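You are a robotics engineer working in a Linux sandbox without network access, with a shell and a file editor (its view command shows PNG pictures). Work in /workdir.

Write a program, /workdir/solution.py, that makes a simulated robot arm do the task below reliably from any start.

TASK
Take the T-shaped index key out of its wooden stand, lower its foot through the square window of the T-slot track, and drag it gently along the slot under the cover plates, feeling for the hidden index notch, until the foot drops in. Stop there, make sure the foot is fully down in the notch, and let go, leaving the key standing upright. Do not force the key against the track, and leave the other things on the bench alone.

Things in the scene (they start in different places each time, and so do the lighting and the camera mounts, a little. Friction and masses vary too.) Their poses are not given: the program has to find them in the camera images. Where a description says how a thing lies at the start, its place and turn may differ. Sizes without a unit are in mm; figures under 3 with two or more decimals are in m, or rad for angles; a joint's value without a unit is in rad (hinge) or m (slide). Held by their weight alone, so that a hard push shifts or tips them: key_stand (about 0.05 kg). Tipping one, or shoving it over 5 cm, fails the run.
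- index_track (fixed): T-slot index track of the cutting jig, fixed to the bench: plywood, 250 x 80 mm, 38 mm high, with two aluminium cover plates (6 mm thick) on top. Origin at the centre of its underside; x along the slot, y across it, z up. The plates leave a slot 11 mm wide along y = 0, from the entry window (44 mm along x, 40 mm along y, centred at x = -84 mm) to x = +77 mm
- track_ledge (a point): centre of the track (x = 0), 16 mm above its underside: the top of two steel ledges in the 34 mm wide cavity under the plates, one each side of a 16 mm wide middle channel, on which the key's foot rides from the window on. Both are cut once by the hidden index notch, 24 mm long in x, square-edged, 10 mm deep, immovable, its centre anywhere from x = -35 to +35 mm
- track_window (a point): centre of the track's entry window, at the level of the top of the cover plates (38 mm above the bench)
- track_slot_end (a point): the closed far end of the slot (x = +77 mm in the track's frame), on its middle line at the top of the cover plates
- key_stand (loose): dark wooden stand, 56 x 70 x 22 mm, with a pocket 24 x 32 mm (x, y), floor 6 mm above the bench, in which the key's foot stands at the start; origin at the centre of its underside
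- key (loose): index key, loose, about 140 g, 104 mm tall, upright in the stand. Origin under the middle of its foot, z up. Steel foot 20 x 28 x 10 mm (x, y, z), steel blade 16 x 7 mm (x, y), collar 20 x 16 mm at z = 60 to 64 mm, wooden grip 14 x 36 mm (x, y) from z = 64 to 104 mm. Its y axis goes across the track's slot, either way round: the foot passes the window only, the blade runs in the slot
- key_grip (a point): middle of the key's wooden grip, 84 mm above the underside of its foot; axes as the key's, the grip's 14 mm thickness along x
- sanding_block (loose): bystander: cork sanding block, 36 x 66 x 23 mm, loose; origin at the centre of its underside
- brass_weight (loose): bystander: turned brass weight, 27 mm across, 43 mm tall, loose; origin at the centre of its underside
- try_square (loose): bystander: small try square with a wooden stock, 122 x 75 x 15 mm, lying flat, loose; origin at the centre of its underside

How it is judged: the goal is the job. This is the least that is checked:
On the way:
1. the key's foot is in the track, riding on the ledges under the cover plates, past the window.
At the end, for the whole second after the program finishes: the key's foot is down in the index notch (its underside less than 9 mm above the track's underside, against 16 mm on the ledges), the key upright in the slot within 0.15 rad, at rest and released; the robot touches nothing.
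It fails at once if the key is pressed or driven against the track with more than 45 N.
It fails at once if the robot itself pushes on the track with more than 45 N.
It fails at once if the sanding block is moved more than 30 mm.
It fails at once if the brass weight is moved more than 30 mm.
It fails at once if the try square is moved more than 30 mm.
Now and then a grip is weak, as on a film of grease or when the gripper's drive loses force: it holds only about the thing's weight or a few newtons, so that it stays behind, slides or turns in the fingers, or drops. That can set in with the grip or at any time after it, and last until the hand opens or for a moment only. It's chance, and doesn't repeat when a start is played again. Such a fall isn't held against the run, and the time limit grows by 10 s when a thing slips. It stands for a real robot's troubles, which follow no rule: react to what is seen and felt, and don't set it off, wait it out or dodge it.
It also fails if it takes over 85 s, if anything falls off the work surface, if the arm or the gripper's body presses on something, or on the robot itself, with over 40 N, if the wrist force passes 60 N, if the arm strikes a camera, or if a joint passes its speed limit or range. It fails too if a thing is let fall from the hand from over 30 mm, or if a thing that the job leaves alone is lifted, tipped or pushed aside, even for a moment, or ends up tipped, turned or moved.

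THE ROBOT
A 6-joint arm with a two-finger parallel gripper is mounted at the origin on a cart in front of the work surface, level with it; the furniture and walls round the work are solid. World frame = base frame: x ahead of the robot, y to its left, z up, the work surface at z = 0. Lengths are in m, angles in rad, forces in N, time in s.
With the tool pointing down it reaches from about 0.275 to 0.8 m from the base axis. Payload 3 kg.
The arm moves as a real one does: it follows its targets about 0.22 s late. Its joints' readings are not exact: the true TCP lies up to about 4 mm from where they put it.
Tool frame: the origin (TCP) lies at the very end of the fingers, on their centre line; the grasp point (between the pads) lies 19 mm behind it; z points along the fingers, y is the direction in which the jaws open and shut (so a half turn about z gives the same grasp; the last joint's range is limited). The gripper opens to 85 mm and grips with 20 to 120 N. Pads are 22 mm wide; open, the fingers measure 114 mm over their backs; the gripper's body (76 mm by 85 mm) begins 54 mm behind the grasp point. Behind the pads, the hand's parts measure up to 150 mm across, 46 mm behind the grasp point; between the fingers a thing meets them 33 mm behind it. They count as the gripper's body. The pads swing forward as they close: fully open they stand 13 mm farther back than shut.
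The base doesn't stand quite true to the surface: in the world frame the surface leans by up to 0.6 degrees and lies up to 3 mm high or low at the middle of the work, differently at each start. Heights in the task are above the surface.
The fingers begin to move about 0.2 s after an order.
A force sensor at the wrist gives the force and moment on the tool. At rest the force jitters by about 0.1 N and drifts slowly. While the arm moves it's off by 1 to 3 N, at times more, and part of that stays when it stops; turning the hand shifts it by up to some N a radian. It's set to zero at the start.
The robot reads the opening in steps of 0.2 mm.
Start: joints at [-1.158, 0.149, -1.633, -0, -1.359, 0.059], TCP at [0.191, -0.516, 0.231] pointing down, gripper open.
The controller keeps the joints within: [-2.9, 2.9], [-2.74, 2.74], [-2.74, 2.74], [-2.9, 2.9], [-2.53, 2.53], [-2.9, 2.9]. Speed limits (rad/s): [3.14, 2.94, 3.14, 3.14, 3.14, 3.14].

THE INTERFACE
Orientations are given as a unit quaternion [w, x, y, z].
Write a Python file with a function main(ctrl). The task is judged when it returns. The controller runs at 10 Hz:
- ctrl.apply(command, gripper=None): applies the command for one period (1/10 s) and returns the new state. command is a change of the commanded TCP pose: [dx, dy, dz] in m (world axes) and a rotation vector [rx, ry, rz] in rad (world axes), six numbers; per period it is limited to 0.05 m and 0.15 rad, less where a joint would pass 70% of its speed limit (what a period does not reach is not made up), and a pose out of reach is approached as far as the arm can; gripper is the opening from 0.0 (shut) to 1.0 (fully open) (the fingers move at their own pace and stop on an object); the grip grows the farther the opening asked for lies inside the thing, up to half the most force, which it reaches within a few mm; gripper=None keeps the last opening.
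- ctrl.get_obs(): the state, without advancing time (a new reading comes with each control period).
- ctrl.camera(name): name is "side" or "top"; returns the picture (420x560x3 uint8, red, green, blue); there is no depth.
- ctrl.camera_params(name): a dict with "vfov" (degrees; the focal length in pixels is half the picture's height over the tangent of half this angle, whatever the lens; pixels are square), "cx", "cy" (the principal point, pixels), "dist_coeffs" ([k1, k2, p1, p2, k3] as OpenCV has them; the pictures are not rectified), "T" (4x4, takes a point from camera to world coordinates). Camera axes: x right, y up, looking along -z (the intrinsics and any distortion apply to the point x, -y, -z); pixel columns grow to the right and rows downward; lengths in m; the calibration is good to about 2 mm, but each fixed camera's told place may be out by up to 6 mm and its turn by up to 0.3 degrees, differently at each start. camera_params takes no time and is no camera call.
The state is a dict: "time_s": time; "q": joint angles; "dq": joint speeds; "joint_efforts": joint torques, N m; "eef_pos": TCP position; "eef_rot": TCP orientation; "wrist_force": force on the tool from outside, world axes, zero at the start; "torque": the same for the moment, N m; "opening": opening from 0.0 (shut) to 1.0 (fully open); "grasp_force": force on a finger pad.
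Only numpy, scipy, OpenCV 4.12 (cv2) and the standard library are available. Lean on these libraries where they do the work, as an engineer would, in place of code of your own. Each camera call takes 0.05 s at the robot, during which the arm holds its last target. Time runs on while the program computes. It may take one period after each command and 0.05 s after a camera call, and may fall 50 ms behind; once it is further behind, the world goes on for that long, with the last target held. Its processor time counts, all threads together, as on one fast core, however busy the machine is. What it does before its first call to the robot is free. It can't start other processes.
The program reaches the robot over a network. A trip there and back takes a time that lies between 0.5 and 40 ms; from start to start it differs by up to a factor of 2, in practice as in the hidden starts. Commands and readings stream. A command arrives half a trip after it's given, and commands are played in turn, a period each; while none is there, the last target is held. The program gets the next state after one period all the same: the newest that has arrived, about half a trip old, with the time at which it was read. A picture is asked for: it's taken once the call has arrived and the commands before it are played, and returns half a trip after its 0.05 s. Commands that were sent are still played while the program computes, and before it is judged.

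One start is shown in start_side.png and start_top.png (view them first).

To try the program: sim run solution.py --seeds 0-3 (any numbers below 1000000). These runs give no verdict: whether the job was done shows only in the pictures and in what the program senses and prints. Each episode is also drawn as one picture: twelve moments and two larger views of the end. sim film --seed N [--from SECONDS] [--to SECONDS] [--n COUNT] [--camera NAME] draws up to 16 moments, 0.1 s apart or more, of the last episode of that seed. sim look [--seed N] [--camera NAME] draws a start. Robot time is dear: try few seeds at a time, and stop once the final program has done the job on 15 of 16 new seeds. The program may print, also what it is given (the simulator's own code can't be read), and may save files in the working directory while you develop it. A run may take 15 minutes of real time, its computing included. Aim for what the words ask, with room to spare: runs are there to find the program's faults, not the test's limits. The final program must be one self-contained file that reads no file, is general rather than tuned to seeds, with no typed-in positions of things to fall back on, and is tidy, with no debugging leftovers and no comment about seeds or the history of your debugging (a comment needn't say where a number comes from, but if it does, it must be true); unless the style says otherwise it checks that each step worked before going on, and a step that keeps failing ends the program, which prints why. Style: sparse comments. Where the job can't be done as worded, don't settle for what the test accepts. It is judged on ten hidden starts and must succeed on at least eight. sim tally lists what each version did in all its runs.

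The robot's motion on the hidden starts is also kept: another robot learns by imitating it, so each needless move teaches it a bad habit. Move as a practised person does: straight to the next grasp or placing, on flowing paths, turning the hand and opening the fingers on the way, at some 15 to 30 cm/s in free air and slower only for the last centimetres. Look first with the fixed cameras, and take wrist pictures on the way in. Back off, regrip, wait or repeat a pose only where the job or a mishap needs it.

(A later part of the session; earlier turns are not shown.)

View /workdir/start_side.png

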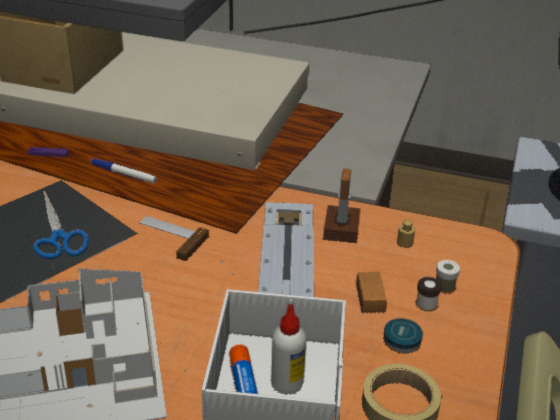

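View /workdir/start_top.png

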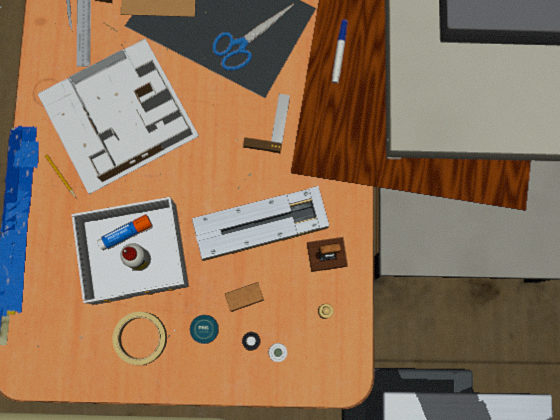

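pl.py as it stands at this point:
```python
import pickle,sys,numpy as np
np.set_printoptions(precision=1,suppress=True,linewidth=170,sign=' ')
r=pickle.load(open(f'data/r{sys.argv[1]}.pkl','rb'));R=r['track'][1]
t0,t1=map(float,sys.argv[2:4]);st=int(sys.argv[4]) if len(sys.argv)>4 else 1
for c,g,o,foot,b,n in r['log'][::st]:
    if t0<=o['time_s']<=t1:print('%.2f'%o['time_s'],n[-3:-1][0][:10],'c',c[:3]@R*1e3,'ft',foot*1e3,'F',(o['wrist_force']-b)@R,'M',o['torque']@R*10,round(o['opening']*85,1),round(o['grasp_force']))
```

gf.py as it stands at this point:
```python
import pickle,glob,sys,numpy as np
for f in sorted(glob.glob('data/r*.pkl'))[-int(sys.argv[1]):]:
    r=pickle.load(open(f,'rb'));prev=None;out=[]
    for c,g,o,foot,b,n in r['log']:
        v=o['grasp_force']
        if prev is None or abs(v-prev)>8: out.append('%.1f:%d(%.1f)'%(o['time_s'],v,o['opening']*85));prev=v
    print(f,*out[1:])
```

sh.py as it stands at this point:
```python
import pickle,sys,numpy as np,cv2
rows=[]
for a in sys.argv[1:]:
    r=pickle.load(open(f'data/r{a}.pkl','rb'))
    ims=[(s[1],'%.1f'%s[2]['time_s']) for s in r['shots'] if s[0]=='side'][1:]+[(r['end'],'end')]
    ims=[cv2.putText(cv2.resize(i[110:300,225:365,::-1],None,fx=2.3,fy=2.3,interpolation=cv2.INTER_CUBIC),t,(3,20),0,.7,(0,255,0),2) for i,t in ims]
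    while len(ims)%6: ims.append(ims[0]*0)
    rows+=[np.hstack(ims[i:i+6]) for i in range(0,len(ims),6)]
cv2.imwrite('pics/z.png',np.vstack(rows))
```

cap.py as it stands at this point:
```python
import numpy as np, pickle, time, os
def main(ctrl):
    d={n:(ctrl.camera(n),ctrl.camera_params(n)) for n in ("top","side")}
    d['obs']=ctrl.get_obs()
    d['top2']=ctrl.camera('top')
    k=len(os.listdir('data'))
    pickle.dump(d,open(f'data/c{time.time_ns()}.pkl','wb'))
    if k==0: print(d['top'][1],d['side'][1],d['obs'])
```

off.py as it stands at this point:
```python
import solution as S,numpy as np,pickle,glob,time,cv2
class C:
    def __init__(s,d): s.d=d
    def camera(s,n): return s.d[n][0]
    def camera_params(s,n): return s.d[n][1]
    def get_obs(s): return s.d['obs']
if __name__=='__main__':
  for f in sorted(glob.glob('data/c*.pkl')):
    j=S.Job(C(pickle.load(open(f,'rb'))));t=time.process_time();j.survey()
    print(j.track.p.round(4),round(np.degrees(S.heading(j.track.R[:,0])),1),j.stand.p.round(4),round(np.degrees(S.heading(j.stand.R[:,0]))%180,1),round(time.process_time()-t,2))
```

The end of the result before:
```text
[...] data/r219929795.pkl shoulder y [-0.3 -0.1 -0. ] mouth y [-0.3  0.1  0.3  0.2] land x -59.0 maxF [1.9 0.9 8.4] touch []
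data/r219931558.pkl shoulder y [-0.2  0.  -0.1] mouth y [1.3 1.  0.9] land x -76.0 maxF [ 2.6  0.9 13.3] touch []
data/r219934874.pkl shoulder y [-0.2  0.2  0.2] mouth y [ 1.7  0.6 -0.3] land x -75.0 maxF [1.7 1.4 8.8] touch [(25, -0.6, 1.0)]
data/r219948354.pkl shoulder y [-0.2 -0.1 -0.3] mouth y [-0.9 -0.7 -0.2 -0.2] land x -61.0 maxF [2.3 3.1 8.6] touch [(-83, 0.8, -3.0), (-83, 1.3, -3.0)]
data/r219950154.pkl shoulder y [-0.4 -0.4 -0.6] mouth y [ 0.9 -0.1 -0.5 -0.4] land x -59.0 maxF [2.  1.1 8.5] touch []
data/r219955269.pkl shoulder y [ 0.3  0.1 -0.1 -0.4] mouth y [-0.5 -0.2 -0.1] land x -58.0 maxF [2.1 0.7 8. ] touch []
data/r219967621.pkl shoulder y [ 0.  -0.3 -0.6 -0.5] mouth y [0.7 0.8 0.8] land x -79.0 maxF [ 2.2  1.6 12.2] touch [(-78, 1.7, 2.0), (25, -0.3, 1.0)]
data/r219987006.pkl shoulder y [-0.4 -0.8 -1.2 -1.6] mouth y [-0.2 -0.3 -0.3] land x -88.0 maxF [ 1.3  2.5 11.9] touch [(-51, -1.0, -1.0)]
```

```bash
cd /workdir; python3 pl.py 219987006 6 10.7 2;python3 pl.py 219987006 31.3 36.2 2; python3 gf.py 1; python3 sh.py 219987006; sim run cap.py --seeds 23,25,30-59 | grep -c ran; cat > off2.py <<'E'
from off import *
bad=[]
for f in sorted(glob.glob('data/c*.pkl')):
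    d=pickle.load(open(f,'rb'));j=S.Job(C(d));t=time.process_time()
    try: j.survey();r='%s %.0f %s %.0f'%(j.track.p.round(3),np.degrees(S.heading(j.track.R[:,0])),j.stand.p.round(3),np.degrees(S.heading(j.stand.R[:,0]))%180)
    except S.Failure as e: r=str(e)
    t=time.process_time()-t
    print(f[-12:],r,round(t,2))
    if t>.27 or 'cannot' in r: bad.append(np.vstack([cv2.resize(d['top'][0][120:300,230:410,::-1],None,fx=2.5,fy=2.5),cv2.resize(d['side'][0][120:300,210:390,::-1],None,fx=2.5,fy=2.5)]))
if bad: cv2.imwrite('pics/z1.png',np.hstack(bad[:4]))
E
OMP_NUM_THREADS=1 python3 off2.py
```

View /workdir/pics/z.png

View /workdir/pics/z1.png

```text
6.09 lift c [ 0.   0.   6.3] ft [-171.2   15.2   17.3] F [-1.  -0.7 -0.7] M [-0.1 -0.2 -0. ] 13.2 58
6.36 attempt c [ 3.3 -0.5  3. ] ft [-170.1   13.5   33.1] F [-0.7 -1.2  1.1] M [ 0.  -0.  -0.1] 13.2 58
6.56 attempt c [ 7.5 -1.2  1.6] ft [-168.9   12.8   42.8] F [-0.3 -0.5  0.6] M [ 0.2  0.3 -0.1] 13.2 58
6.76 attempt c [ 9.8 -1.6  1.1] ft [-159.9   10.2   51.2] F [-1.2 -0.1  0.4] M [-0.  -0.  -0.1] 13.2 58
6.96 attempt c [ 9.6 -1.6  0.5] ft [-144.4    7.3   55.9] F [-1.1 -1.   1.1] M [ 0.   0.1  0.1] 13.2 58
7.16 attempt c [ 6.8 -1.1  0. ] ft [-125.8    4.3   58. ] F [-0.7 -0.5  1.3] M [-0.  -0.   0.1] 13.2 58
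7.36 attempt c [ 3.8 -0.6 -0.3] ft [-108.3    1.5   59. ] F [-0.  -0.2  1. ] M [ 0.2 -0.1  0. ] 13.2 58
7.56 attempt c [ 0.5 -0.1 -0.5] ft [-95.6  -0.4  58.9] F [-1.   0.2  0.7] M [ 0.2 -0.   0.1] 13.2 58
7.76 attempt c [ 0.  0. -1.] ft [-88.9  -1.4  58.1] F [-0.3 -0.6  0.2] M [ 0.1  0.   0.1] 13.2 58
8.42 lower c [ 0.   0.  -0.5] ft [-88.5  -0.1  51. ] F [-0.6 -0.1  0.6] M [ 0.1 -0.  -0. ] 13.2 58
8.62 lower c [ 0.   0.  -0.7] ft [-88.1  -0.5  50.6] F [-0.2 -0.4  0.2] M [ 0.1  0.1  0.1] 13.2 58
8.82 lower c [ 0.   0.  -0.9] ft [-87.7  -1.   49.9] F [-0.6 -0.2  0.1] M [ 0.1  0.1 -0. ] 13.2 58
9.02 lower c [ 0.   0.  -0.9] ft [-87.2  -1.6  49. ] F [-0.1 -0.2  0.3] M [ 0.1  0.2  0. ] 13.2 58
9.22 lower c [ 0.   0.  -0.9] ft [-86.8  -2.   47.7] F [ 0.3 -0.3 -0.1] M [ 0.2  0.1  0. ] 13.2 58
9.42 lower c [ 0.   0.  -0.9] ft [-87.9  -0.7  44.6] F [-0.3 -0.2  0.3] M [ 0.  -0.1  0.1] 13.2 58
9.62 lower c [ 0.   0.  -0.9] ft [-88.2  -0.5  42.5] F [ 0.2 -0.1  0.2] M [ 0.   0.1 -0. ] 13.2 58
9.82 lower c [ 0.   0.  -0.9] ft [-88.3  -0.3  40.6] F [-0.   0.   0.2] M [ 0.2  0.1 -0. ] 13.2 58
10.02 lower c [ 0.   0.  -0.9] ft [-88.3  -0.3  38.8] F [-0.1 -0.3 -0. ] M [ 0.1  0.  -0.1] 13.2 58
10.22 let_go c [ 0.  0.  1.] ft [-88.3  -0.3  37.4] F [-1.3  3.6 15.6] M [ 5.8  2.4 -0.3] 13.2 61
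10.42 let_go c [ 0.  0.  0.] ft [-88.1  -0.6  37.4] F [-0.5 -0.5  1.4] M [-0.1 -0.   0.1] 23.8 0
10.69 search_for c [-0.  -0.   2.5] ft [-88.2  -0.4  35.8] F [ 0.2  0.1  1. ] M [-0.  -0.1 -0. ] 47.1 0
31.38 withdraw c [ 0.  -0.   7.1] ft [-86.   -0.4  12.2] F [ 0.1  0.1  1.2] M [-3.8  0.1  0.1] 47.1 0
31.57 withdraw c [ 0.  -0.  14.6] ft [-86.2  -0.1  12.4] F [-0.2  0.8  0.5] M [-4.2  0.  -0.1] 47.1 0
31.77 withdraw c [-0.   0.   7.1] ft [-88.3   2.5  28.9] F [ 0.  -0.3  1.4] M [-3.8 -0.1 -0. ] 47.1 0
31.98 withdraw c [ 0.  0.  0.] ft [-87.1  -0.6  55.7] F [ 0.7 -0.6  1.2] M [-3.8 -0.  -0.2] 47.1 0
32.17 pick c [ 0.5 -0.1 -0.3] ft [-86.5  -0.3  67.1] F [-0.   0.   0.3] M [-4.1 -0.1  0.1] 47.1 0
32.38 pick c [ 2.3 -0.7 -1.4] ft [-85.1  -0.9  71.4] F [ 0.4 -0.6  0.5] M [-4.  -0.  -0.1] 47.1 0
32.58 pick c [ 2.3 -0.7 -1.4] ft [-82.1 -11.1  70.3] F [-0.2  0.7  1.2] M [-2.8 -0.  -0.1] 47.1 0
32.77 pick c [ 0.5 -0.1 -0.3] ft [-78.7 -29.1  72.9] F [ 0.9  0.3  0.4] M [-1. -0. -0.] 47.1 0
32.98 pick c [ 0.   0.  -4.2] ft [-75.2 -43.5  80.3] F [-0.6  0.3  1.2] M [ 0.   0.1  0. ] 47.1 0
33.17 pick c [ 0.   0.  -7.9] ft [-72.9 -48.9  81.8] F [ 0.5  0.   0.7] M [ 0.  -0.1 -0. ] 47.1 0
33.38 pick c [ 0.   0.  -7.9] ft [-73.6 -51.4  73.5] F [-0.5  0.1  1.1] M [-0.1 -0.  -0.1] 47.1 0
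33.58 pick c [-0.  -0.  -6.1] ft [-74.5 -51.3  57.2] F [-0.2 -0.3  1.2] M [-0.1 -0.   0. ] 47.1 0
33.77 pick c [ 0.   0.  -1.2] ft [-75.3 -50.6  39.9] F [-0.2  0.3  0.8] M [ 0.1  0.1  0. ] 47.1 0
33.98 pick c [ 0.  0.  0.] ft [-75.4 -50.3  29.7] F [ 0.8 -0.3  0.9] M [-0.1 -0.   0.1] 47.1 0
34.17 pick c [ 0.   0.   0.5] ft [-75.3 -50.5  27. ] F [ 0.7 -0.3  1.3] M [-0.1 -0.1  0.1] 36.3 0
34.38 pick c [ 0.   0.   0.5] ft [-75.3 -50.5  26.7] F [ 1.   0.9  8.9] M [ 1.1 -1.6  0. ] 12.9 61
34.58 back_up c [ 0.  0.  1.] ft [-75.    1.7  16. ] F [ 1.6  0.1  9.3] M [ 1.1 -1.6 -0. ] 12.9 61
34.77 back_up c [ 0.  0.  1.] ft [-75.    1.7  16. ] F [ 1.6  0.   9.2] M [ 1.1 -1.5 -0. ] 12.9 61
34.98 back_up c [ 0.  0.  1.] ft [-75.    1.7  16. ] F [ 2.7 -1.   8.2] M [-1.7 -4.6  0.1] 12.9 61
35.17 back_up c [ 0.  0.  1.] ft [-75.4   2.2  16. ] F [ 1.8 -1.2  7.7] M [-3.3 -2.4  0.1] 12.9 61
35.38 back_up c [ 0.  0.  1.] ft [-76.5   3.4  16. ] F [ 1.1 -5.6 -1.6] M [-13.6  -0.6  -0.5] 12.9 60
35.58 back_up c [-1.5 -0.3  0.2] ft [-77.2   4.   19.2] F [ 0.5 -6.2 -1.1] M [-14.2   0.1  -0.3] 12.9 59
35.77 back_up c [-1.5 -0.3  0.2] ft [-77.1   3.9  21.2] F [  1.4  -5.5 -10.3] M [-13.1  -1.2  -0.4] 12.9 58
35.98 set_down c [ 0.4 -0.9 -3.9] ft [-77.    3.8  22.2] F [  4.6  -7.7 -27.2] M [-18.   -7.2  -1. ] 12.9 59
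36.17 let_go c [ 0.  0.  0.] ft [-77.4   4.   22.2] F [  6.5  -5.5 -22.4] M [-13.  -13.   -0.3] 12.9 60
data/r219987006.pkl 5.2:58(13.2) 10.4:0(23.8) 19.6:15(13.6) 21.2:7(13.9) 23.1:58(12.9) 31.0:0(23.8) 34.4:60(12.9) 36.3:0(23.8) 37.4:60(12.9) 38.5:39(13.4) 46.1:0(24.2)
32
44247984.pkl [0.449 0.395 0.   ] 103 [0.487 0.233 0.   ] 170 0.18
49218078.pkl [0.462 0.398 0.   ] 104 [0.427 0.239 0.   ] 27 0.16
14117868.pkl [0.427 0.381 0.   ] 76 [0.478 0.255 0.   ] 169 0.16
03682235.pkl [0.479 0.346 0.   ] 107 [0.44  0.221 0.   ] 16 0.16
91948345.pkl [0.456 0.392 0.   ] 103 [0.408 0.259 0.   ] 23 0.16
99206725.pkl [0.473 0.395 0.   ] 87 [0.396 0.246 0.   ] 164 0.16
73327680.pkl [0.472 0.388 0.   ] 96 [0.493 0.225 0.   ] 21 0.16
12951068.pkl [0.475 0.395 0.   ] 82 [0.498 0.217 0.   ] 17 0.18
66594670.pkl [0.494 0.396 0.   ] 86 [0.495 0.224 0.   ] 172 0.18
04381128.pkl [0.438 0.374 0.   ] 76 [0.494 0.219 0.   ] 25 0.16
96339675.pkl [0.455 0.394 0.   ] 98 [0.471 0.224 0.   ] 165 0.16
58371147.pkl cannot find the key in its stand 0.38
00040529.pkl [0.47  0.393 0.   ] 89 [0.494 0.224 0.   ] 156 0.38
95556370.pkl [0.483 0.385 0.   ] 91 [0.411 0.22  0.   ] 27 0.16
24188616.pkl [0.48 0.35 0.  ] 102 [0.415 0.237 0.   ] 166 0.22
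16035912.pkl [0.494 0.4   0.   ] 75 [0.379 0.258 0.   ] 3 0.16
97492167.pkl [0.479 0.408 0.   ] 75 [0.51 0.26 0.  ] 161 0.16
18239868.pkl [0.453 0.392 0.   ] 107 [0.405 0.247 0.   ] 180 0.17
55151110.pkl [0.476 0.39  0.   ] 82 [0.426 0.225 0.   ] 158 0.17
79811251.pkl [0.462 0.393 0.   ] 87 [0.448 0.219 0.   ] 171 0.18
78488048.pkl [0.503 0.395 0.   ] 78 [0.442 0.215 0.   ] 170 0.4
91795265.pkl [0.456 0.367 0.   ] 104 [0.401 0.247 0.   ] 174 0.16
20194716.pkl [0.488 0.397 0.   ] 85 [0.422 0.237 0.   ] 157 0.16
41321079.pkl [0.483 0.39  0.   ] 103 [0.434 0.244 0.   ] 172 0.17
53097441.pkl [0.445 0.379 0.   ] 76 [0.494 0.21  0.   ] 12 0.16
04697742.pkl [0.479 0.353 0.   ] 106 [0.435 0.24  0.   ] 26 0.16
17220714.pkl [0.497 0.401 0.   ] 76 [0.439 0.244 0.   ] 172 0.16
72480227.pkl [0.481 0.362 0.   ] 108 [0.352 0.307 0.   ] 173 0.16
07796351.pkl cannot find the key in its stand 0.38
99410091.pkl [0.406 0.383 0.   ] 104 [0.364 0.225 0.   ] 6 0.16
70694965.pkl [0.487 0.384 0.   ] 88 [0.419 0.221 0.   ] 154 0.16
36804691.pkl [0.48  0.395 0.   ] 90 [0.419 0.214 0.   ] 27 0.16
21106670.pkl [0.488 0.382 0.   ] 76 [0.357 0.271 0.   ] 12 0.16
15298559.pkl [0.472 0.387 0.   ] 108 [0.464 0.215 0.   ] 175 0.16
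41319376.pkl [0.494 0.403 0.   ] 85 [0.485 0.23  0.   ] 179 0.17
32091771.pkl [0.449 0.37  0.   ] 75 [0.484 0.228 0.   ] 167 0.16
81067186.pkl [0.465 0.39  0.   ] 102 [0.438 0.22  0.   ] 6 0.16
80252305.pkl [0.492 0.348 0.   ] 105 [0.431 0.257 0.   ] 21 0.16
54289673.pkl [0.479 0.387 0.   ] 100 [0.39  0.281 0.   ] 173 0.16
27577349.pkl [0.467 0.386 0.   ] 101 [0.506 0.217 0.   ] 164 0.26
72786080.pkl [0.452 0.39  0.   ] 100 [0.509 0.225 0.   ] 18 0.15
63305733.pkl [0.46  0.387 0.   ] 82 [0.42  0.227 0.   ] 2 0.17
67972769.pkl [0.468 0.389 0.   ] 88 [0.414 0.209 0.   ] 158 0.16
```

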